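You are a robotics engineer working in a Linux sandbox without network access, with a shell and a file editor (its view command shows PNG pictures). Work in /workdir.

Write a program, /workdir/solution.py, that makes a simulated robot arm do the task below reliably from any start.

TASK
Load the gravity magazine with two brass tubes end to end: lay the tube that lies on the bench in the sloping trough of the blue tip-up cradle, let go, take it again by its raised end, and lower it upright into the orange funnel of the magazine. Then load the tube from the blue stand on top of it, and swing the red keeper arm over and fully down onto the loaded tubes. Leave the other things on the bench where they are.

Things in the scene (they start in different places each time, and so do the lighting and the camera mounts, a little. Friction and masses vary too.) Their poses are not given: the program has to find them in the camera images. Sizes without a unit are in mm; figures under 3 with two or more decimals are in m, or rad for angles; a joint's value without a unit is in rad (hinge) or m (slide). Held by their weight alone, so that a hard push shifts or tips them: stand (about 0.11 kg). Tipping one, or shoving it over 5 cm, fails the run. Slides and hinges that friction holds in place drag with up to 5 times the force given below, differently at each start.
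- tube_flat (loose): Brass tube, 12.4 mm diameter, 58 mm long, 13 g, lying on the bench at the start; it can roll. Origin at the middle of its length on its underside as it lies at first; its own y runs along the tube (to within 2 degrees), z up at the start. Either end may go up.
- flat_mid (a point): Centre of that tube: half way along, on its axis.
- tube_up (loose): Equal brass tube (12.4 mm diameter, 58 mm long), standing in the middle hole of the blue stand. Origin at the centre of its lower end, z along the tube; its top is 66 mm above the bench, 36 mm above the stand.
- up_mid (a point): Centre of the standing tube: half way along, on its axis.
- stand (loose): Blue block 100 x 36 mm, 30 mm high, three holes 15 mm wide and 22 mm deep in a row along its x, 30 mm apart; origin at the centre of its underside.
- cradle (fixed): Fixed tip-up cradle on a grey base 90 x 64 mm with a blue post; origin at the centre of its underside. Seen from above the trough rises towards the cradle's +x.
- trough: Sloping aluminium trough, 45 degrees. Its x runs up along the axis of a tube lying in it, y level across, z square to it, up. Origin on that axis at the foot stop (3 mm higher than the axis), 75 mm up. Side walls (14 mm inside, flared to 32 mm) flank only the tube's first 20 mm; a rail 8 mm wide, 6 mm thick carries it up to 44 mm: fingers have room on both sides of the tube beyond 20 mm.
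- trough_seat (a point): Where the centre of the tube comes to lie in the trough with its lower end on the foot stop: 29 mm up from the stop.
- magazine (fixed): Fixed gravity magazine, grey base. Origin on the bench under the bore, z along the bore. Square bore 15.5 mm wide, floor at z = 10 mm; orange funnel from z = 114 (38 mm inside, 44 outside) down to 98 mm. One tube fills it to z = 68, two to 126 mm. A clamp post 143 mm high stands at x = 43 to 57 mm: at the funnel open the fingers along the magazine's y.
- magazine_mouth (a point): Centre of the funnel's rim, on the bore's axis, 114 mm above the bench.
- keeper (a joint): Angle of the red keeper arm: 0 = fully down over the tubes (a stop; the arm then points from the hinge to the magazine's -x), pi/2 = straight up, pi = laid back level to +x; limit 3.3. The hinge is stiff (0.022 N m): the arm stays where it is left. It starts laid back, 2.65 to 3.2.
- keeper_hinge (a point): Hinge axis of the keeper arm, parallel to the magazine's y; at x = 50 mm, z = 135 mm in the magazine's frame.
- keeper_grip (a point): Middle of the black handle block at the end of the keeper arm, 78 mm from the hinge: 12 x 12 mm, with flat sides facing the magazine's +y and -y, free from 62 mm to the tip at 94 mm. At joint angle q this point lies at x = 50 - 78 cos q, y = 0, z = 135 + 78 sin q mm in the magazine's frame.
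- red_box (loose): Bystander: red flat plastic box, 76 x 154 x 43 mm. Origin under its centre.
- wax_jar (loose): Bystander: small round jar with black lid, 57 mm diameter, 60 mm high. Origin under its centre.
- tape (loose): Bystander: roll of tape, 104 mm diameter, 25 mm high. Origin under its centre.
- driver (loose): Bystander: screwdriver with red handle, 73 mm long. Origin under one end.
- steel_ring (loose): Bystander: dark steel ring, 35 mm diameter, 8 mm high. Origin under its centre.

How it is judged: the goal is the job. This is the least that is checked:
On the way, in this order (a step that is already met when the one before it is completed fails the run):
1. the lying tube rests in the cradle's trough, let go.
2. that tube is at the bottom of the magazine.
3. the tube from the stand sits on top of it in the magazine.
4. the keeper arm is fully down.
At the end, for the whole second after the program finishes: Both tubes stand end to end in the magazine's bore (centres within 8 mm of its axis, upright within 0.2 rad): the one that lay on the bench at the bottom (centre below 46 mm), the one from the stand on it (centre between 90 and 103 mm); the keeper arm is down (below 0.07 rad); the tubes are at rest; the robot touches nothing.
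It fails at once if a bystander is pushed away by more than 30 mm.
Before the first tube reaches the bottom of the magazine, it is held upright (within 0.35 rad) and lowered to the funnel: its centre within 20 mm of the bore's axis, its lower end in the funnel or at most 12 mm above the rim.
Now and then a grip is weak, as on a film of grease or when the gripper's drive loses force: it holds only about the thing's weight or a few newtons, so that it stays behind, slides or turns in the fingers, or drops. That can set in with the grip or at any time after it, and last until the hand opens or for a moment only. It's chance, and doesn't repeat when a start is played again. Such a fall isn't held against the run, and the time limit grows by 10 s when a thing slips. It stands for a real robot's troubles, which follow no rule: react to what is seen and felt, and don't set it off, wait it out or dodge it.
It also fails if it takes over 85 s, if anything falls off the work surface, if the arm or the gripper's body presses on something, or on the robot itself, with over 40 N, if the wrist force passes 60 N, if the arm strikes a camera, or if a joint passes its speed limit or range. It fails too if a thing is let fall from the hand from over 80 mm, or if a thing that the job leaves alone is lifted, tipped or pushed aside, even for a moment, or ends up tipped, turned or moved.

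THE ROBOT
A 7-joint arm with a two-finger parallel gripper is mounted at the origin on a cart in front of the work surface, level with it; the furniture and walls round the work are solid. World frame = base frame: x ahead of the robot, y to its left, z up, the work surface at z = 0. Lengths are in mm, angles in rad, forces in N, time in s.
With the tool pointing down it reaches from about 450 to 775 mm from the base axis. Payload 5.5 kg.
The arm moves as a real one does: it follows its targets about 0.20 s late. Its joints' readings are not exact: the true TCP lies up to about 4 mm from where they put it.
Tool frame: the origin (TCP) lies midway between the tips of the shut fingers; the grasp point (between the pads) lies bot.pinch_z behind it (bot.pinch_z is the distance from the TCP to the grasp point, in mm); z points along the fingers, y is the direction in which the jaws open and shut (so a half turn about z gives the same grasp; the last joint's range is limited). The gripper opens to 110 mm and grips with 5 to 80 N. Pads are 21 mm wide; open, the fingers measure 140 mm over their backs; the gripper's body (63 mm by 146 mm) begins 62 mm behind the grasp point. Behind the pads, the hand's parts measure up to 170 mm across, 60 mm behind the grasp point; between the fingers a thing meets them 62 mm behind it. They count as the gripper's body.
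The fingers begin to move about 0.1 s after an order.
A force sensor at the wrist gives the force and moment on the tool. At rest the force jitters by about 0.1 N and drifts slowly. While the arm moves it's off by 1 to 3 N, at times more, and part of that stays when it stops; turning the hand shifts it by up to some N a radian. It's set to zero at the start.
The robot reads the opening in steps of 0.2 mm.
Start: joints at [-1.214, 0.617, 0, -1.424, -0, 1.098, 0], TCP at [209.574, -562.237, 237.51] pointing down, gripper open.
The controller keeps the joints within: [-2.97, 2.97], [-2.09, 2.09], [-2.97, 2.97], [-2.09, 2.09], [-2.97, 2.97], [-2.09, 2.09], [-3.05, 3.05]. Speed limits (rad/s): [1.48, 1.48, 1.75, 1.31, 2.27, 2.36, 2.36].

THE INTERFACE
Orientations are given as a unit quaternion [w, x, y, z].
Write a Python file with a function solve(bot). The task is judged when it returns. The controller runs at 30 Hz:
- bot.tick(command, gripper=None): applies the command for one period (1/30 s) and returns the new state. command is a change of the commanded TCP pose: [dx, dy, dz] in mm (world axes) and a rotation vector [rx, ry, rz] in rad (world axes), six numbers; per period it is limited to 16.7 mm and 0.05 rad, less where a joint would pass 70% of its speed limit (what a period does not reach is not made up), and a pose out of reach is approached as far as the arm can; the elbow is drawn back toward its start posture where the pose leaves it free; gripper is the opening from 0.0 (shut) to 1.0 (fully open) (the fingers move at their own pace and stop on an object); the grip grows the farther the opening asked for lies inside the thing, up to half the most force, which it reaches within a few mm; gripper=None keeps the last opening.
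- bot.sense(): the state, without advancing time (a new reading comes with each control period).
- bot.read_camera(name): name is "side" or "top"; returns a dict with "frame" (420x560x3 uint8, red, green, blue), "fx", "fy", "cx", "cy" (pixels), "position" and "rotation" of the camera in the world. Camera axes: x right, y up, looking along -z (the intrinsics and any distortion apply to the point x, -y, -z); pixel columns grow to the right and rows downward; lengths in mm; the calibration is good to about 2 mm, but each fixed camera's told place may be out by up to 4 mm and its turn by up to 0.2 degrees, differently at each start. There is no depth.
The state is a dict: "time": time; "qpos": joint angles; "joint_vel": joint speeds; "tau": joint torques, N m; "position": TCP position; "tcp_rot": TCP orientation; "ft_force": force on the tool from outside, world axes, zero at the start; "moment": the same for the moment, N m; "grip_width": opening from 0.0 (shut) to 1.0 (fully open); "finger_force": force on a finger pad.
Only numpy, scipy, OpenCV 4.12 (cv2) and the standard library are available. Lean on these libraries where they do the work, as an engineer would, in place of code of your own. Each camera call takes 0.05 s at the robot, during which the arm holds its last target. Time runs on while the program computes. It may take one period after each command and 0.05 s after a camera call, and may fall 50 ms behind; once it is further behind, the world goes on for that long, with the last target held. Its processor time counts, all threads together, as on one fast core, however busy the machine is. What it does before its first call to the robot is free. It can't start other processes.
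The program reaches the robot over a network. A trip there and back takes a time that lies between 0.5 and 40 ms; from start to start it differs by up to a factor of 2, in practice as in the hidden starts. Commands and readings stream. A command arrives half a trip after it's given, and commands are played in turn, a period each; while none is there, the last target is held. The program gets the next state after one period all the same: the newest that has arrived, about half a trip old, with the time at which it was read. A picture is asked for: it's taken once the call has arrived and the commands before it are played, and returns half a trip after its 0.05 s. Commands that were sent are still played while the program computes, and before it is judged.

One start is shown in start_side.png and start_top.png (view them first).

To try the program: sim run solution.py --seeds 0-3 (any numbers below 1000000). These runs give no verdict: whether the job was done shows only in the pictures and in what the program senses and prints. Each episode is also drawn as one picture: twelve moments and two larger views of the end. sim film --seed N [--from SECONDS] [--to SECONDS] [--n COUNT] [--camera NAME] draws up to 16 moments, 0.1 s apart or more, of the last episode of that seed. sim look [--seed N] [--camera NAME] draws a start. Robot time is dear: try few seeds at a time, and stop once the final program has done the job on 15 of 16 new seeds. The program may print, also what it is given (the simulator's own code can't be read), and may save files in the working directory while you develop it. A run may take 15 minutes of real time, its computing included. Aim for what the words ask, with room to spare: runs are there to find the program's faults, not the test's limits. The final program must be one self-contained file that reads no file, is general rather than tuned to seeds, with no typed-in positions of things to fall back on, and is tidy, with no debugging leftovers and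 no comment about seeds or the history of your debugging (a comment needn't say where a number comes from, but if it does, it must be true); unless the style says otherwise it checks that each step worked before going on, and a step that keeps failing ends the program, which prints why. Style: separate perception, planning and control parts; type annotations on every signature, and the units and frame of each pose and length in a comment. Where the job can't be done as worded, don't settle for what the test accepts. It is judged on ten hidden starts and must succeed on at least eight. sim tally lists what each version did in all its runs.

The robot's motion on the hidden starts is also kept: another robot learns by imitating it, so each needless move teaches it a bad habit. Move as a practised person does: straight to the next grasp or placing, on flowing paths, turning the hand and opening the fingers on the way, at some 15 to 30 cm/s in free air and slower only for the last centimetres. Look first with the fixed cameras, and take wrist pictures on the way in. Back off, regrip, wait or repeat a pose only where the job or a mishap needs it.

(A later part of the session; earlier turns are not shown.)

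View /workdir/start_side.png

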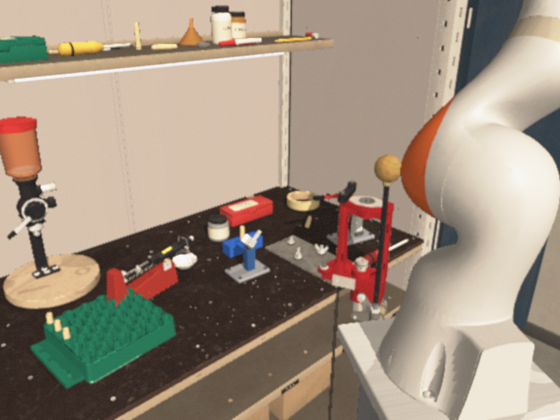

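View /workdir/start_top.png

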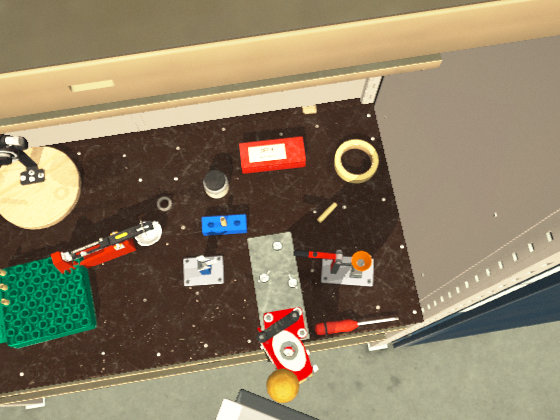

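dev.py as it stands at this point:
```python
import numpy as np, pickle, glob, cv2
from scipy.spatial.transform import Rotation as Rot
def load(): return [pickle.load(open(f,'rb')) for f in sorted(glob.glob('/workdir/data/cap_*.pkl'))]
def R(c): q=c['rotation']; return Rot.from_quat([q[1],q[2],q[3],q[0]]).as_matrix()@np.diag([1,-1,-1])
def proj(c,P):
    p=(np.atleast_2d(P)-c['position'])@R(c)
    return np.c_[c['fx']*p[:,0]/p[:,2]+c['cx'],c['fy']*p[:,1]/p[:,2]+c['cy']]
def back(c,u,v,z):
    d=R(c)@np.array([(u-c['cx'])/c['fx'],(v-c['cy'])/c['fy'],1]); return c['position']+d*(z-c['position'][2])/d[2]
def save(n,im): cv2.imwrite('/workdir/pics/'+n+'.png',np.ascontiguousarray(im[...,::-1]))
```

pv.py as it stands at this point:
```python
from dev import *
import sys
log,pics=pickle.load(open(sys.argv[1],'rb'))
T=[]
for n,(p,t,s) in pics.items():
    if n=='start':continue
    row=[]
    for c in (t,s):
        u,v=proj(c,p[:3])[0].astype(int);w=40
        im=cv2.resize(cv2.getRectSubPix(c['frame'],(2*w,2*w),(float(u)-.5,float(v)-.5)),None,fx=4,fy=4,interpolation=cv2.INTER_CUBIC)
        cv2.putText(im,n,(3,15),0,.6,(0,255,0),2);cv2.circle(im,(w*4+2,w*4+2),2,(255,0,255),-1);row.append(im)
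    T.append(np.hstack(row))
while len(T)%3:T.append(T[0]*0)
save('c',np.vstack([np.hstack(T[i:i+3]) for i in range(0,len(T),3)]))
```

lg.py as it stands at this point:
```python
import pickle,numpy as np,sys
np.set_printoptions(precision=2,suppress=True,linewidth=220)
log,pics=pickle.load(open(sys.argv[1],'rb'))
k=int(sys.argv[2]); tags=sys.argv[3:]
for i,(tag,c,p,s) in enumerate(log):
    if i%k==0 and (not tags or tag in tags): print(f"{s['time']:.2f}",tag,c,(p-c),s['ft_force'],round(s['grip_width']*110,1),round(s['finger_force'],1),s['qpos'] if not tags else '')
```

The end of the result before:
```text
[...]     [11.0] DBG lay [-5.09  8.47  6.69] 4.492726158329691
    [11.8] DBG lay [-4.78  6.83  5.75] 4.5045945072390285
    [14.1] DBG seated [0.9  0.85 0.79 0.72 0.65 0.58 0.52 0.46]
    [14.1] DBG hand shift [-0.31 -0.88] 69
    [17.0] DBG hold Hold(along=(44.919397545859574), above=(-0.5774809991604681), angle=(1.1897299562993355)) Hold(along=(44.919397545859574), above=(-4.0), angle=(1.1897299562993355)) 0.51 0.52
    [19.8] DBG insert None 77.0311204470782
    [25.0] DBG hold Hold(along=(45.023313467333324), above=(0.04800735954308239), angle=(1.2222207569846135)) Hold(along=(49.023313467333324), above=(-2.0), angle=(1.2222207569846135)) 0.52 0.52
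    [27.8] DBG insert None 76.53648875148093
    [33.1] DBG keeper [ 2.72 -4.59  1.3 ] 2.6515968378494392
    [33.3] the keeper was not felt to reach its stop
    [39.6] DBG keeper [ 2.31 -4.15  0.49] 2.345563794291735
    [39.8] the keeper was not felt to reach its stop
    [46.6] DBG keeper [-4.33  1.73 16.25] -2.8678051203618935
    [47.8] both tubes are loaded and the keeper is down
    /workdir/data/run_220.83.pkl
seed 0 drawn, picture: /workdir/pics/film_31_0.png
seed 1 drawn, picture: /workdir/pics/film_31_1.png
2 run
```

View /workdir/pics/film_31_0.png

```bash
cd /workdir; cat > lg.py <<'E'
import pickle,numpy as np,sys
np.set_printoptions(precision=1,suppress=True,linewidth=220)
log,pics,sc,sh=pickle.load(open(f'data/run_{sys.argv[1]}.pkl','rb'))
a,b,k=float(sys.argv[2]),float(sys.argv[3]),int(sys.argv[4])
for i,(tag,c,o,g,s) in enumerate(log):
    if i%k==0 and a<=s['time']<=b: print(f"{s['time']:.2f}",tag[:28],c[:3],round(c[4],2),'err',s['position']+o-c[:3],'off',o,'F',s['ft_force'],'g',round(g*110,1),round(s['grip_width']*110,1),round(s['finger_force'],1))
E
python3 lg.py 218.58 27.5 31.4 2; echo; python3 lg.py 218.58 35.5 39 3; echo;python3 lg.py 220.83 29.3 33.3 2
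cat > pv.py <<'E'
from dev import *
import sys
T=[]
for r in sys.argv[1:]:
  log,pics,sc,sh=pickle.load(open(f'data/run_{r}.pkl','rb'))
  for n,c,p,t in pics[2:]:
    P=p[:3]
    if n=='top' and np.linalg.norm(P[:2]-sc['cradle'][:2])>60: P=sc['magazine'][:3]+[0,20,114]
    u,v=proj(c,P)[0].astype(int);w=32
    im=cv2.resize(cv2.getRectSubPix(c['frame'],(2*w,2*w),(float(u)-.5,float(v)-.5)),None,fx=5,fy=5,interpolation=cv2.INTER_CUBIC)
    cv2.putText(im,f'{r} {n} {t:.1f}',(3,15),0,.6,(0,255,0),2);T.append(im)
while len(T)%6:T.append(T[0]*0)
save('c',np.vstack([np.hstack(T[i:i+6]) for i in range(0,len(T),6)]))
E
python3 pv.py 218.58 220.83
```

View /workdir/pics/c.png

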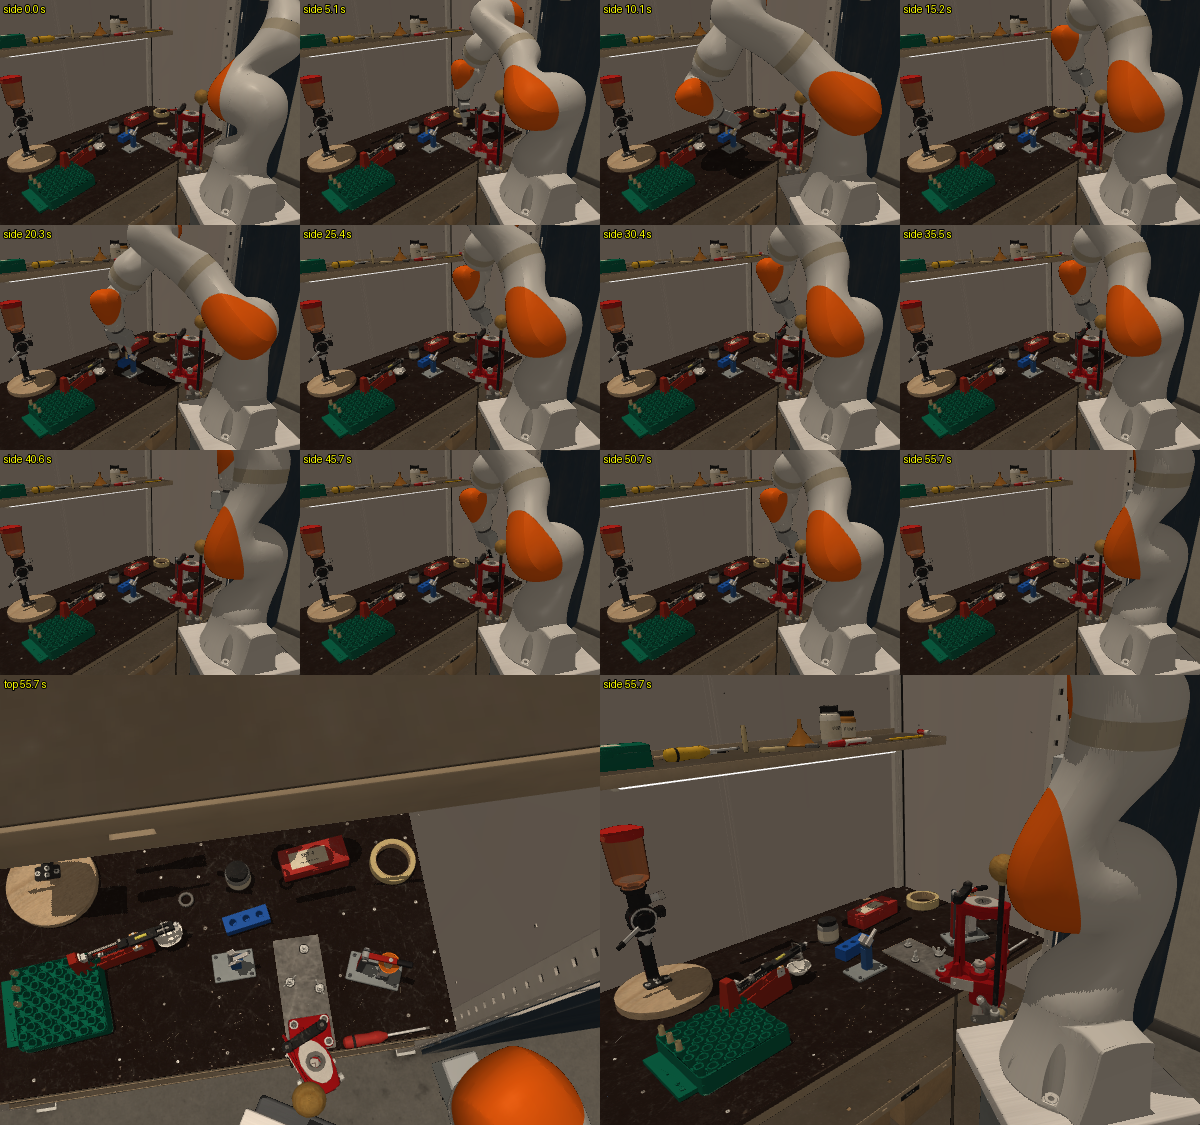

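```text
27.54 move<swing_keeper<close_keep [499.8 115.1 156.5] -0.35 err [  4.4 -25.5  18.2] off [ 1.2 -1.   0. ] F [0.9 1.8 0.3] g 34.0 34.0 0.0
27.61 move<swing_keeper<close_keep [499.7 115.5 146.9] -0.35 err [  2.8 -15.1  22.6] off [ 1.2 -1.   0. ] F [0.4 2.1 0.9] g 34.0 34.0 0.0
27.68 move<swing_keeper<close_keep [499.7 115.5 139. ] -0.35 err [ 1.7 -8.1 23.6] off [ 1.2 -1.   0. ] F [-0.3  1.6 -0.9] g 34.0 34.0 0.0
27.74 move<swing_keeper<close_keep [499.7 115.5 134. ] -0.35 err [ 1.  -4.2 20.7] off [ 1.2 -1.   0. ] F [-0.   0.7 -0.6] g 34.0 34.0 0.0
27.81 move<swing_keeper<close_keep [499.7 115.5 132. ] -0.35 err [ 0.5 -2.2 15. ] off [ 1.2 -1.   0. ] F [ 0.7  0.6 -1.1] g 34.0 34.0 0.0
27.96 settle<swing_keeper<close_ke [499.7 115.5 131.7] -0.35 err [ 0.1 -0.5  4.4] off [ 1.2 -1.   0. ] F [ 0.4 -0.4 -1.7] g 34.0 34.0 0.0
28.02 settle<swing_keeper<close_ke [499.7 115.5 131.7] -0.35 err [ 0.  -0.2  2.3] off [ 1.2 -1.   0. ] F [ 0.6  0.  -1. ] g 34.0 34.0 0.0
28.09 settle<swing_keeper<close_ke [499.7 115.5 131.7] -0.35 err [-0.  -0.1  1.2] off [ 1.2 -1.   0. ] F [ 0.7 -0.1 -1. ] g 34.0 34.0 0.0
28.16 settle<swing_keeper<close_ke [499.7 115.5 131.7] -0.35 err [-0.  -0.   0.6] off [ 1.2 -1.   0. ] F [ 0.6 -0.1 -0.9] g 34.0 34.0 0.0
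28.23 close<swing_keeper<close_kee [499.7 115.5 131.7] -0.35 err [-0.  -0.   0.3] off [ 1.2 -1.   0. ] F [ 0.3 -0.1 -0.8] g 28.0 34.0 0.0
28.29 close<swing_keeper<close_kee [499.7 115.5 131.7] -0.35 err [-0.   0.   0.2] off [ 1.2 -1.   0. ] F [ 0.3 -0.  -0.7] g 22.0 34.0 0.0
28.36 close<swing_keeper<close_kee [499.7 115.5 131.7] -0.35 err [-0.   0.   0.1] off [ 1.2 -1.   0. ] F [ 0.5 -0.1 -0.7] g 16.3 30.3 0.0
28.43 close<swing_keeper<close_kee [499.7 115.5 131.7] -0.35 err [-0.   0.   0.1] off [ 1.2 -1.   0. ] F [ 0.4 -0.2 -0.7] g 13.9 24.8 0.0
28.49 close<swing_keeper<close_kee [499.7 115.5 131.7] -0.35 err [-0.  0.  0.] off [ 1.2 -1.   0. ] F [ 0.5 -0.2 -0.8] g 12.1 19.1 0.0
28.56 close<swing_keeper<close_kee [499.7 115.5 131.7] -0.35 err [-0.  0.  0.] off [ 1.2 -1.   0. ] F [ 0.5 -0.2 -0.7] g 10.5 15.3 0.0
28.62 close<swing_keeper<close_kee [499.7 115.5 131.7] -0.35 err [0.2 0.1 0.1] off [ 1.2 -1.   0. ] F [ 7.8 -1.  -1.8] g 10.5 13.2 3.4
28.69 close<swing_keeper<close_kee [499.7 115.5 131.7] -0.35 err [0.7 0.2 0.2] off [ 1.1 -1.   0. ] F [11.4 -1.4 -2. ] g 10.5 11.8 40.0
28.76 move<swing_keeper<close_keep [499.7 115.5 131.8] -0.35 err [0.5 0.1 0.1] off [ 0.9 -1.1  0. ] F [10.7 -1.2 -2.1] g 10.5 11.8 40.0
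28.82 move<swing_keeper<close_keep [499.8 115.3 132.7] -0.35 err [ 0.3  0.3 -0.8] off [ 0.7 -1.1  0. ] F [10.  -1.4 -2.3] g 10.5 11.8 40.0
28.89 move<swing_keeper<close_keep [499.8 114.7 136. ] -0.35 err [ 0.1  0.8 -4. ] off [ 0.5 -1.1  0. ] F [ 9.3 -1.  -3.3] g 10.5 11.8 40.0
28.96 move<swing_keeper<close_keep [500.  113.3 142.5] -0.35 err [-0.2  2.2 -9.7] off [ 0.4 -1.1  0. ] F [ 8.4  0.5 -8.2] g 10.5 11.8 40.0
29.02 move<swing_keeper<close_keep [500.4 110.8 151.1] -0.35 err [ -0.6   4.5 -16.1] off [ 0.2 -1.1  0. ] F [ 7.   5.  -8.4] g 10.5 11.8 40.0
29.09 move<swing_keeper<close_keep [500.9 107.1 160.2] -0.35 err [ -1.    7.4 -20.9] off [ 0.1 -1.1  0. ] F [ 4.1  9.1 -7.8] g 10.5 11.8 40.0
29.16 move<swing_keeper<close_keep [501.6 102.2 168.8] -0.35 err [ -1.5  10.7 -23.2] off [ 0.  -1.2 -0. ] F [ 1.2 13.  -5.8] g 10.5 11.8 40.0
29.23 move<swing_keeper<close_keep [502.4  96.3 176.7] -0.35 err [ -1.8  13.8 -23.7] off [ 0.  -1.4 -0.1] F [-2.7 14.9 -3.9] g 10.5 11.8 40.0
29.29 move<swing_keeper<close_keep [503.4  89.5 183.7] -0.35 err [ -2.1  16.7 -22.9] off [ 0.1 -1.7 -0.1] F [-5.1 16.  -1.2] g 10.5 11.8 40.0
29.36 move<swing_keeper<close_keep [504.4  81.8 189.9] -0.35 err [ -2.4  19.4 -21.2] off [ 0.1 -1.9 -0.3] F [-5.5 15.4  0.7] g 10.5 11.8 40.0
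29.43 move<swing_keeper<close_keep [505.6  73.4 195. ] -0.35 err [ -2.7  21.8 -18.9] off [ 0.2 -2.2 -0.4] F [-5.9 15.1  3.2] g 10.5 11.8 40.0
29.49 move<swing_keeper<close_keep [506.8  64.5 198.9] -0.35 err [ -2.9  23.9 -16.2] off [ 0.3 -2.4 -0.6] F [-6.9 15.8  4.7] g 10.5 11.8 40.0
29.56 move<swing_keeper<close_keep [508.2  55.1 201.7] -0.35 err [ -3.1  25.8 -13.2] off [ 0.3 -2.6 -0.8] F [-6.9 15.7  7.1] g 10.5 11.8 40.0
29.62 move<swing_keeper<close_keep [509.5  45.4 203.2] -0.35 err [-3.2 27.2 -9.9] off [ 0.5 -2.8 -1.1] F [-8.2 16.4 10.5] g 10.5 11.8 40.0
29.69 move<swing_keeper<close_keep [510.9  35.6 203.5] -0.35 err [-3.2 28.2 -6.4] off [ 0.6 -2.9 -1.4] F [-8.2 15.1 15.2] g 10.5 11.8 40.0
29.76 move<swing_keeper<close_keep [512.2  25.9 202.5] -0.35 err [-3.2 28.7 -2.8] off [ 0.7 -3.1 -1.8] F [-8.3 14.8 21.5] g 10.5 11.8 40.0
29.82 move<swing_keeper<close_keep [513.5  16.4 200.3] -0.35 err [-3.1 28.7  0.7] off [ 0.8 -3.2 -2.3] F [-7.3 12.8 25.3] g 10.5 11.8 40.0
29.89 move<swing_keeper<close_keep [514.8   7.2 196.8] -0.35 err [-3.  28.2  4.2] off [ 0.9 -3.2 -2.9] F [-6.8  9.1 27.5] g 10.5 11.8 40.0
29.96 move<swing_keeper<close_keep [516.   -1.5 192.2] -0.35 err [-2.8 27.2  7.7] off [ 1.  -3.2 -3.5] F [-5.8  5.8 30.6] g 10.5 11.8 40.0
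30.02 move<swing_keeper<close_keep [517.1  -9.5 186.5] -0.35 err [-2.6 25.8 11.1] off [ 1.1 -3.1 -4.1] F [-5.4  0.4 33.4] g 10.5 11.8 40.0
30.09 move<swing_keeper<close_keep [518.1 -16.7 179.8] -0.35 err [-2.4 24.  14.4] off [ 1.1 -2.9 -4.7] F [-4.3 -4.6 36.3] g 10.5 11.8 40.0
30.16 move<swing_keeper<close_keep [519.  -23.  172.3] -0.35 err [-2.1 21.7 17.5] off [ 1.2 -2.7 -5.2] F [ -2.9 -10.2  38.7] g 10.5 11.6 40.0
30.23 move<swing_keeper<close_keep [519.8 -28.3 164. ] -0.35 err [-1.7 19.  20.3] off [ 1.2 -2.4 -5.7] F [ -0.8 -15.8  39.2] g 10.5 11.6 40.0
30.29 move<swing_keeper<close_keep [520.3 -32.4 155.7] -0.35 err [-1.3 15.9 22.2] off [ 1.2 -2.  -6.2] F [  1.2 -21.9  39.3] g 10.5 11.6 40.0
30.36 move<swing_keeper<close_keep [520.7 -35.1 148.5] -0.35 err [-1.  12.4 22.1] off [ 1.1 -1.6 -6.6] F [  2.5 -27.   36. ] g 10.5 11.6 40.0
30.43 move<swing_keeper<close_keep [520.9 -36.7 143.2] -0.35 err [-0.5  8.9 20. ] off [ 1.  -1.1 -7. ] F [  5.2 -30.2  32.4] g 10.5 11.6 40.0
30.49 move<swing_keeper<close_keep [521.  -37.5 139.3] -0.35 err [-0.2  5.9 16.7] off [ 1.  -0.6 -7.3] F [  6.6 -29.9  28. ] g 10.5 11.6 40.0
30.56 move<swing_keeper<close_keep [521.1 -38.  136.3] -0.35 err [ 0.   3.8 13.6] off [ 0.9 -0.1 -7.5] F [  7.7 -30.6  24.2] g 10.5 11.6 40.0
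30.62 move<swing_keeper<close_keep [521.2 -38.4 134.2] -0.35 err [ 0.1  2.4 10.7] off [ 0.8  0.5 -7.7] F [  7.8 -29.1  20. ] g 10.5 11.6 40.0
30.69 move<swing_keeper<close_keep [521.2 -38.5 133.1] -0.35 err [0.2 1.6 7.8] off [ 0.7  1.1 -7.9] F [  8.1 -25.7  17.9] g 10.5 11.6 40.0
30.76 move<swing_keeper<close_keep [521.2 -38.6 132.8] -0.35 err [0.2 1.1 5.1] off [ 0.5  1.6 -8. ] F [  7.8 -22.1  15.2] g 10.5 11.6 40.0
30.82 move<feel<swing_keeper<close [521.2 -38.6 132.8] -0.35 err [0.2 0.7 3. ] off [ 0.5  1.9 -8. ] F [  7.4 -17.5  12.8] g 10.5 11.6 40.0
30.89 feel<swing_keeper<close_keep [521.4 -37.3 135.5] -0.35 err [ 0.1 -1.1 -0.9] off [ 0.5  1.9 -8. ] F [  5.9 -13.   10.8] g 10.5 11.6 40.0
30.96 feel<swing_keeper<close_keep [521.4 -37.3 135.5] -0.35 err [ 0.2 -1.3 -1.3] off [ 0.5  1.9 -8. ] F [  5.5 -11.5   8.5] g 10.5 11.6 40.0
31.02 release<swing_keeper<close_k [521.4 -37.3 135.5] -0.35 err [ 0.2 -1.1 -0.8] off [ 0.5  1.9 -8. ] F [  4.4 -10.7   6.7] g 13.5 11.6 40.0
31.09 release<swing_keeper<close_k [521.4 -37.3 135.5] -0.35 err [ 0.2 -0.9 -0.4] off [ 0.5  1.9 -8. ] F [  4.  -10.9   5.3] g 19.5 11.6 40.0
31.16 release<swing_keeper<close_k [521.4 -37.3 135.5] -0.35 err [ 0.1 -0.6 -0.2] off [ 0.5  1.9 -8. ] F [ 0.4  0.5 -0.8] g 25.5 12.7 0.0
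31.23 release<swing_keeper<close_k [521.4 -37.3 135.5] -0.35 err [ 0.  -0.1 -0.2] off [ 0.5  1.9 -8. ] F [ 0.7 -0.  -0.7] g 31.5 17.1 0.0
31.29 move<stand_back<close_keeper [521.4 -37.3 135.5] -0.35 err [-0.  -0.  -0.1] off [ 0.5  1.9 -8. ] F [ 0.6 -0.1 -0.9] g 34.0 22.6 0.0
31.36 move<stand_back<close_keeper [521.4 -37.3 135.8] -0.35 err [-0.  -0.  -0.4] off [ 0.5  1.9 -8. ] F [ 0.6 -0.2 -0.8] g 34.0 28.5 0.0

35.55 settle<swing_keeper<close_ke [520.7 -35.4 149.6] -0.35 err [-0.2  0.   1.4] off [ 0.5  1.9 -8. ] F [ 0.5 -0.5 -0.8] g 34.0 34.0 0.0
35.65 close<swing_keeper<close_kee [520.7 -35.4 149.6] -0.35 err [-0.1  0.   0.5] off [ 0.5  1.9 -8. ] F [ 0.5 -0.3 -0.9] g 31.0 34.0 0.0
35.75 close<swing_keeper<close_kee [520.7 -35.4 149.6] -0.35 err [0.1 0.1 0.2] off [ 0.6  1.9 -8. ] F [ 0.4 -0.2 -0.8] g 22.0 34.0 0.0
35.85 close<swing_keeper<close_kee [520.7 -35.4 149.6] -0.35 err [0.2 0.1 0.1] off [ 0.8  2.  -8. ] F [ 0.2 -0.3 -0.6] g 14.8 27.6 0.0
35.95 close<swing_keeper<close_kee [520.7 -35.4 149.6] -0.35 err [0.3 0.1 0. ] off [ 1.  2. -8.] F [ 0.3 -0.2 -0.4] g 12.1 19.1 0.0
36.05 close<swing_keeper<close_kee [520.7 -35.4 149.6] -0.35 err [0.3 0.1 0. ] off [ 1.2  2.  -8. ] F [ 0.3 -0.4 -0.3] g 10.5 14.3 0.0
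36.15 close<swing_keeper<close_kee [520.7 -35.4 149.6] -0.35 err [0.9 0.2 0.2] off [ 1.2  2.  -8. ] F [ 9.1 -0.4 -1.4] g 10.5 11.8 40.0
36.25 move<swing_keeper<close_keep [520.8 -35.4 149.4] -0.35 err [ 0.8 -0.3  0.6] off [ 1.2  1.5 -7.9] F [10.1 -0.5 -1.7] g 10.5 11.8 40.0
36.35 move<swing_keeper<close_keep [520.8 -36.  147.1] -0.35 err [ 0.8 -0.5  3. ] off [ 1.2  0.7 -7.6] F [10.1 -4.2  1.8] g 10.5 11.8 40.0
36.45 move<swing_keeper<close_keep [521.  -36.9 142.4] -0.35 err [ 0.7 -0.3  7. ] off [ 1.2  0.1 -7.4] F [  9.7 -12.4  11.3] g 10.5 11.8 40.0
36.55 move<swing_keeper<close_keep [521.1 -37.8 137.4] -0.35 err [ 0.7 -0.4  9.4] off [ 1.2 -0.2 -7.3] F [ 11.6 -22.6  15.3] g 10.5 11.8 40.0
36.65 move<swing_keeper<close_keep [521.2 -38.4 134. ] -0.35 err [ 0.6 -0.7  8.7] off [ 1.1 -0.2 -7.4] F [ 12.1 -29.3  14.9] g 10.5 11.8 40.0
36.75 move<swing_keeper<close_keep [521.2 -38.6 132.9] -0.35 err [ 0.6 -1.   5.8] off [ 1.1 -0.  -7.4] F [ 12.6 -30.3  13.3] g 10.5 11.8 40.0
36.85 move<feel<swing_keeper<close [521.2 -38.6 132.8] -0.35 err [ 0.6 -1.2  3. ] off [ 1.   0.1 -7.4] F [ 12.4 -28.4  12.6] g 10.5 11.8 40.0
36.95 move<feel<swing_keeper<close [521.2 -38.6 132.6] -0.35 err [ 0.6 -1.4  1.8] off [ 1.   0.1 -7.4] F [ 12.1 -26.2  11.6] g 10.5 11.8 40.0
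37.05 move<feel<swing_keeper<close [521.2 -38.6 132. ] -0.35 err [ 0.7 -1.5  1.7] off [ 1.   0.1 -7.4] F [ 11.5 -26.   11.1] g 10.5 11.8 40.0
37.15 move<feel<swing_keeper<close [521.2 -38.6 131.1] -0.35 err [ 0.7 -1.6  2.2] off [ 1.   0.1 -7.4] F [ 11.2 -26.1  11.4] g 10.5 11.8 40.0
37.25 move<feel<swing_keeper<close [521.2 -38.6 130.1] -0.35 err [ 0.7 -1.6  2.5] off [ 1.   0.1 -7.4] F [ 11.5 -27.2  11.4] g 10.5 11.8 40.0
37.35 move<feel<swing_keeper<close [521.2 -38.6 129.1] -0.35 err [ 0.7 -1.7  2.7] off [ 1.   0.1 -7.4] F [ 11.8 -28.   11.2] g 10.5 11.8 40.0
37.45 move<feel<swing_keeper<close [521.2 -38.6 128.1] -0.35 err [ 0.7 -1.8  2.7] off [ 1.   0.1 -7.4] F [ 12.2 -28.9  10.7] g 10.5 11.8 40.0
37.55 move<feel<swing_keeper<close [521.2 -38.6 127.1] -0.35 err [ 0.7 -1.8  2.7] off [ 1.   0.1 -7.4] F [ 12.4 -29.8  10.3] g 10.5 11.8 40.0
37.65 move<feel<swing_keeper<close [521.2 -38.6 126.1] -0.35 err [ 0.7 -1.9  2.7] off [ 1.   0.1 -7.4] F [ 12.2 -30.3  10.4] g 10.5 11.8 40.0
37.75 move<feel<swing_keeper<close [521.2 -38.5 125.1] -0.35 err [ 0.7 -1.9  2.8] off [ 1.   0.1 -7.4] F [ 12.6 -30.7  10.1] g 10.5 11.8 40.0
37.85 move<feel<swing_keeper<close [521.2 -38.5 124.1] -0.35 err [ 0.7 -1.9  2.7] off [ 1.   0.1 -7.4] F [ 12.5 -30.8   9.8] g 10.5 11.8 40.0
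37.95 move<feel<swing_keeper<close [521.2 -38.5 123.1] -0.35 err [ 0.7 -1.9  2.7] off [ 1.   0.1 -7.4] F [ 13.  -30.6   9.4] g 10.5 11.8 40.0
38.05 move<feel<swing_keeper<close [521.2 -38.5 122.1] -0.35 err [ 0.7 -1.9  2.7] off [ 1.   0.1 -7.4] F [ 12.7 -30.7   8.7] g 10.5 11.8 40.0
38.15 move<feel<swing_keeper<close [521.2 -38.5 121.1] -0.35 err [ 0.7 -1.9  2.7] off [ 1.   0.1 -7.4] F [ 12.8 -30.7   8.3] g 10.5 11.8 40.0
38.25 move<feel<swing_keeper<close [521.2 -38.5 120.2] -0.35 err [ 0.7 -1.9  2.6] off [ 1.   0.1 -7.4] F [ 13.  -30.7   8.1] g 10.5 11.8 40.0
38.35 move<feel<swing_keeper<close [521.2 -38.5 119.7] -0.35 err [ 0.7 -1.8  2.2] off [ 1.   0.1 -7.4] F [ 13.3 -29.8   7.8] g 10.5 11.8 40.0
38.45 move<feel<swing_keeper<close [521.2 -38.5 119.5] -0.35 err [ 0.7 -1.8  1.5] off [ 1.   0.1 -7.4] F [ 13.1 -29.5   7.3] g 10.5 11.8 40.0
38.55 feel<swing_keeper<close_keep [521.2 -38.5 119.5] -0.35 err [ 0.7 -1.8  1. ] off [ 1.   0.1 -7.4] F [ 13.  -29.2   7.2] g 10.5 11.8 40.0
38.65 release<swing_keeper<close_k [521.2 -38.5 119.5] -0.35 err [ 0.7 -1.8  0.8] off [ 1.   0.1 -7.4] F [ 12.9 -29.    6.9] g 16.5 11.8 40.0
38.75 release<swing_keeper<close_k [521.2 -38.5 119.5] -0.35 err [ 0.6 -1.2  0.6] off [ 1.   0.1 -7.4] F [ 3.5 -1.1 -0.6] g 25.5 12.7 1.1
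38.85 release<stand_back<close_kee [521.2 -38.5 119.5] -0.35 err [ 0. -0.  0.] off [ 1.   0.1 -7.4] F [ 0.4 -0.3 -1. ] g 34.0 19.8 0.0
38.95 move<stand_back<close_keeper [521.2 -38.5 119.9] -0.35 err [-0.   0.  -0.3] off [ 1.   0.1 -7.4] F [ 0.6 -0.3 -0.8] g 34.0 28.5 0.0

29.36 move<swing_keeper<close_keep [445.8 134.7 146.2] -0.35 err [ 0.9 -1.2 10.9] off [-4.9  2.8  0. ] F [ 0.4  1.2 -0.2] g 34.0 34.0 0.0
29.50 settle<swing_keeper<close_ke [445.8 134.7 146.2] -0.35 err [ 0.2 -0.3  3.2] off [-4.9  2.8  0. ] F [-0.   1.2 -0.2] g 34.0 34.0 0.0
29.57 settle<swing_keeper<close_ke [445.8 134.7 146.2] -0.35 err [ 0.1 -0.1  1.6] off [-4.9  2.8  0. ] F [0.6 0.9 0.2] g 34.0 34.0 0.0
29.63 settle<swing_keeper<close_ke [445.8 134.7 146.2] -0.35 err [ 0.  -0.   0.9] off [-4.9  2.8  0. ] F [0.5 0.6 0.5] g 34.0 34.0 0.0
29.70 close<swing_keeper<close_kee [445.8 134.7 146.2] -0.35 err [ 0.  -0.   0.4] off [-4.9  2.8  0. ] F [0.3 0.8 0.4] g 31.0 34.0 0.0
29.77 close<swing_keeper<close_kee [445.8 134.7 146.2] -0.35 err [-0.   0.   0.2] off [-4.9  2.8  0. ] F [-0.1  0.7  0.6] g 25.0 34.0 0.0
29.83 close<swing_keeper<close_kee [445.8 134.7 146.2] -0.35 err [-0.   0.   0.1] off [-4.9  2.8  0. ] F [0.  0.6 0.5] g 19.0 31.7 0.0
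29.90 close<swing_keeper<close_kee [445.8 134.7 146.2] -0.35 err [-0.   0.   0.1] off [-4.9  2.8  0. ] F [0.1 0.6 0.5] g 14.8 26.7 0.0
29.97 close<swing_keeper<close_kee [445.8 134.7 146.2] -0.35 err [-0.  0.  0.] off [-4.9  2.8  0. ] F [0.1 0.6 0.6] g 13.0 21.0 0.0
30.03 close<swing_keeper<close_kee [445.8 134.7 146.2] -0.35 err [-0.  0.  0.] off [-4.9  2.8  0. ] F [0.  0.6 0.5] g 11.2 16.4 0.0
30.10 close<swing_keeper<close_kee [445.8 134.7 146.2] -0.35 err [-0.  0.  0.] off [-4.9  2.8  0. ] F [-0.1  0.6  0.6] g 10.5 13.9 0.0
30.17 close<swing_keeper<close_kee [445.8 134.7 146.2] -0.35 err [0.  0.1 0. ] off [-4.9  2.8  0. ] F [ 2.2  1.4 -0.2] g 10.5 11.9 6.3
30.23 move<swing_keeper<close_keep [445.8 134.7 146.2] -0.35 err [0.1 0.1 0. ] off [-4.9  2.8  0. ] F [ 2.   0.8 -0.3] g 10.5 11.8 40.0
30.30 move<swing_keeper<close_keep [445.8 134.6 146.5] -0.35 err [ 0.1  0.2 -0.3] off [-4.9  2.8  0. ] F [ 2.1  0.8 -0.3] g 10.5 11.8 40.0
30.37 move<swing_keeper<close_keep [446.2 134.  148.3] -0.35 err [-0.3  0.8 -2.1] off [-4.9  2.8  0. ] F [ 2.6  0.6 -1.2] g 10.5 11.8 40.0
30.43 move<swing_keeper<close_keep [447.1 132.4 152.9] -0.35 err [-1.1  2.3 -6.3] off [-4.9  2.8  0. ] F [ 3.8  0.4 -5.6] g 10.5 11.8 40.0
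30.50 move<swing_keeper<close_keep [448.7 129.4 160.2] -0.35 err [ -2.6   4.8 -12. ] off [-5.   2.8  0. ] F [ 3.6  2.  -8.3] g 10.5 11.8 40.0
30.57 move<swing_keeper<close_keep [451.1 125.2 168.5] -0.35 err [ -4.3   7.9 -16.9] off [-5.   2.8  0. ] F [ 1.3  4.3 -7.5] g 10.5 11.8 40.0
30.63 move<swing_keeper<close_keep [453.9 120.1 176.4] -0.35 err [ -5.9  10.9 -19.7] off [-5.   2.8  0. ] F [-1.5  6.2 -5.7] g 10.5 11.8 40.0
30.70 move<swing_keeper<close_keep [457.3 114.1 183.5] -0.35 err [ -7.5  13.7 -20.3] off [-5.   2.8  0. ] F [-3.6  6.9 -5. ] g 10.5 11.8 40.0
30.77 move<swing_keeper<close_keep [461.1 107.4 189.7] -0.35 err [ -8.8  16.2 -19.4] off [-5.   2.8  0. ] F [-5.5  6.6 -4.7] g 10.5 11.8 40.0
30.83 move<swing_keeper<close_keep [465.2 100.  194.8] -0.35 err [-10.   18.3 -17.6] off [-5.   2.7 -0. ] F [-4.4  5.1 -4.4] g 10.5 11.8 40.0
30.90 move<swing_keeper<close_keep [469.6  92.1 198.8] -0.35 err [-11.   20.2 -15.2] off [-5.   2.7 -0. ] F [-4.3  5.5 -3.6] g 10.5 11.8 40.0
30.97 move<swing_keeper<close_keep [474.2  83.8 201.6] -0.35 err [-11.9  21.8 -12.3] off [-5.   2.7 -0. ] F [-4.7  5.9 -3.4] g 10.5 11.8 40.0
31.03 move<swing_keeper<close_keep [479.   75.3 203.2] -0.35 err [-12.6  23.1  -9.2] off [-5.   2.7 -0. ] F [-7.   7.1  0.2] g 10.5 11.8 40.0
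31.10 move<swing_keeper<close_keep [483.8  66.7 203.6] -0.35 err [-13.   23.9  -5.8] off [-5.   2.7 -0. ] F [-7.4  7.8  4. ] g 10.5 11.8 40.0
31.17 move<swing_keeper<close_keep [488.6  58.1 202.6] -0.35 err [-13.2  24.4  -2.4] off [-4.9  2.7 -0.1] F [-8.9  7.3  9.2] g 10.5 11.8 40.0
31.23 move<swing_keeper<close_keep [493.3  49.7 200.4] -0.35 err [-13.2  24.4   1.1] off [-4.8  2.7 -0.3] F [-9.2  7.2 13.3] g 10.5 11.8 40.0
31.30 move<swing_keeper<close_keep [497.8  41.6 197. ] -0.35 err [-12.9  24.    4.5] off [-4.8  2.7 -0.6] F [-8.7  5.6 15.4] g 10.5 11.8 40.0
31.37 move<swing_keeper<close_keep [502.1  33.9 192.4] -0.35 err [-12.4  23.2   7.8] off [-4.7  2.8 -0.8] F [-8.   3.9 18.2] g 10.5 11.8 40.0
31.43 move<swing_keeper<close_keep [506.   26.9 186.8] -0.35 err [-11.8  22.1  11. ] off [-4.7  2.9 -1.2] F [-7.3  1.5 19.2] g 10.5 11.8 40.0
31.50 move<swing_keeper<close_keep [509.6  20.5 180.1] -0.35 err [-10.9  20.6  14. ] off [-4.6  3.  -1.5] F [-6.1  0.3 18.4] g 10.5 11.8 40.0
31.57 move<swing_keeper<close_keep [512.7  14.9 172.6] -0.35 err [-9.9 18.8 16.9] off [-4.6  3.1 -1.8] F [-4.  -2.  18.8] g 10.5 11.8 40.0
31.63 move<swing_keeper<close_keep [515.3  10.2 164.4] -0.35 err [-8.7 16.6 19.5] off [-4.6  3.3 -2.1] F [-1.3 -4.9 18.6] g 10.5 11.8 40.0
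31.70 move<swing_keeper<close_keep [517.4   6.5 156. ] -0.35 err [-7.3 14.1 21.3] off [-4.7  3.5 -2.3] F [-0.8 -8.5 20.4] g 10.5 11.8 40.0
31.77 move<swing_keeper<close_keep [518.8   4.  148.8] -0.35 err [-5.7 11.2 21.2] off [-4.8  3.8 -2.6] F [  2.5 -11.   19.5] g 10.5 11.8 40.0
31.83 move<swing_keeper<close_keep [519.6   2.6 143.4] -0.35 err [-4.   8.3 19.1] off [-4.9  4.1 -2.9] F [  4.3 -11.5  17.7] g 10.5 11.8 40.0
31.90 move<swing_keeper<close_keep [520.    1.9 139.5] -0.35 err [-2.7  5.7 15.9] off [-5.1  4.5 -3.1] F [  5.2 -10.9  14.4] g 10.5 11.8 40.0
31.97 move<swing_keeper<close_keep [520.2   1.5 136.4] -0.35 err [-1.8  3.9 12.8] off [-5.2  4.8 -3.2] F [ 4.8 -8.2 12.1] g 10.5 11.8 40.0
32.03 move<swing_keeper<close_keep [520.4   1.1 134.3] -0.35 err [-1.1  2.8 10.1] off [-5.4  5.  -3.3] F [ 4.5 -7.  10.5] g 10.5 11.8 40.0
32.10 move<swing_keeper<close_keep [520.5   1.  133.1] -0.35 err [-0.7  1.9  7.3] off [-5.5  5.2 -3.4] F [ 4.1 -4.5  8.8] g 10.5 11.8 40.0
32.17 move<swing_keeper<close_keep [520.5   0.9 132.8] -0.35 err [-0.4  1.3  4.7] off [-5.6  5.4 -3.4] F [ 3.1 -2.6  8.5] g 10.5 11.8 40.0
32.23 move<feel<swing_keeper<close [520.5   0.9 132.8] -0.35 err [-0.2  0.9  2.7] off [-5.6  5.5 -3.4] F [ 1.9 -0.7  7.8] g 10.5 11.8 40.0
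32.30 move<feel<swing_keeper<close [520.5   0.9 132.8] -0.35 err [-0.   0.6  1.6] off [-5.6  5.5 -3.4] F [1.2 1.3 7.4] g 10.5 11.8 40.0
32.37 move<feel<swing_keeper<close [520.5   0.9 132.6] -0.35 err [0.1 0.4 1. ] off [-5.6  5.5 -3.4] F [0.4 2.6 7. ] g 10.5 11.8 40.0
32.43 move<feel<swing_keeper<close [520.5   0.9 132.3] -0.35 err [0.1 0.4 1. ] off [-5.6  5.5 -3.4] F [-0.1  3.2  7.1] g 10.5 11.8 40.0
32.50 move<feel<swing_keeper<close [520.5   0.9 131.8] -0.35 err [0.2 0.3 1.2] off [-5.6  5.5 -3.4] F [-0.2  2.9  7.4] g 10.5 11.8 40.0
32.57 move<feel<swing_keeper<close [520.5   0.9 131.1] -0.35 err [0.2 0.2 1.6] off [-5.6  5.5 -3.4] F [0.3 2.  7.4] g 10.5 11.8 40.0
32.63 move<feel<swing_keeper<close [520.5   0.9 130.4] -0.35 err [0.2 0.2 1.8] off [-5.6  5.5 -3.4] F [0.7 1.1 7.7] g 10.5 11.8 40.0
32.70 move<feel<swing_keeper<close [520.5   0.9 129.8] -0.35 err [0.3 0.1 2. ] off [-5.6  5.5 -3.4] F [1.3 0.1 8.2] g 10.5 11.8 40.0
32.77 move<feel<swing_keeper<close [520.5   0.9 129.1] -0.35 err [0.3 0.1 2.1] off [-5.6  5.5 -3.4] F [ 1.8 -0.8  8.4] g 10.5 11.8 40.0
32.83 move<feel<swing_keeper<close [520.5   0.9 128.4] -0.35 err [ 0.4 -0.   2.1] off [-5.6  5.5 -3.4] F [ 3.  -2.2  8.4] g 10.5 11.8 40.0
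32.90 move<feel<swing_keeper<close [520.5   0.9 127.8] -0.35 err [ 0.4 -0.1  2.2] off [-5.6  5.5 -3.4] F [ 3.9 -3.4  8.8] g 10.5 11.8 40.0
32.97 feel<swing_keeper<close_keep [521.3   0.3 130.1] -0.35 err [-0.4  0.5 -0.8] off [-5.6  5.5 -3.4] F [ 4.3 -4.7  9.3] g 10.5 11.8 40.0
33.03 feel<swing_keeper<close_keep [521.3   0.3 130.1] -0.35 err [-0.3  0.3 -1.1] off [-5.6  5.5 -3.4] F [ 2.8 -2.7  7.3] g 10.5 11.8 40.0
33.10 release<swing_keeper<close_k [521.3   0.3 130.1] -0.35 err [-0.3  0.3 -0.8] off [-5.6  5.5 -3.4] F [-0.8  1.1  4.4] g 13.5 11.8 40.0
33.17 release<swing_keeper<close_k [521.3   0.3 130.1] -0.35 err [-0.2  0.3 -0.5] off [-5.6  5.5 -3.4] F [-2.2  3.4  1.9] g 19.5 11.8 40.0
33.23 release<swing_keeper<close_k [521.3   0.3 130.1] -0.35 err [-0.2  0.2 -0.3] off [-5.6  5.5 -3.4] F [-0.   0.6  0.9] g 25.5 13.2 0.0
33.30 release<swing_keeper<close_k [521.3   0.3 130.1] -0.35 err [-0.1  0.1 -0.1] off [-5.6  5.5 -3.4] F [-0.   0.7  0.9] g 31.5 18.0 0.0
```

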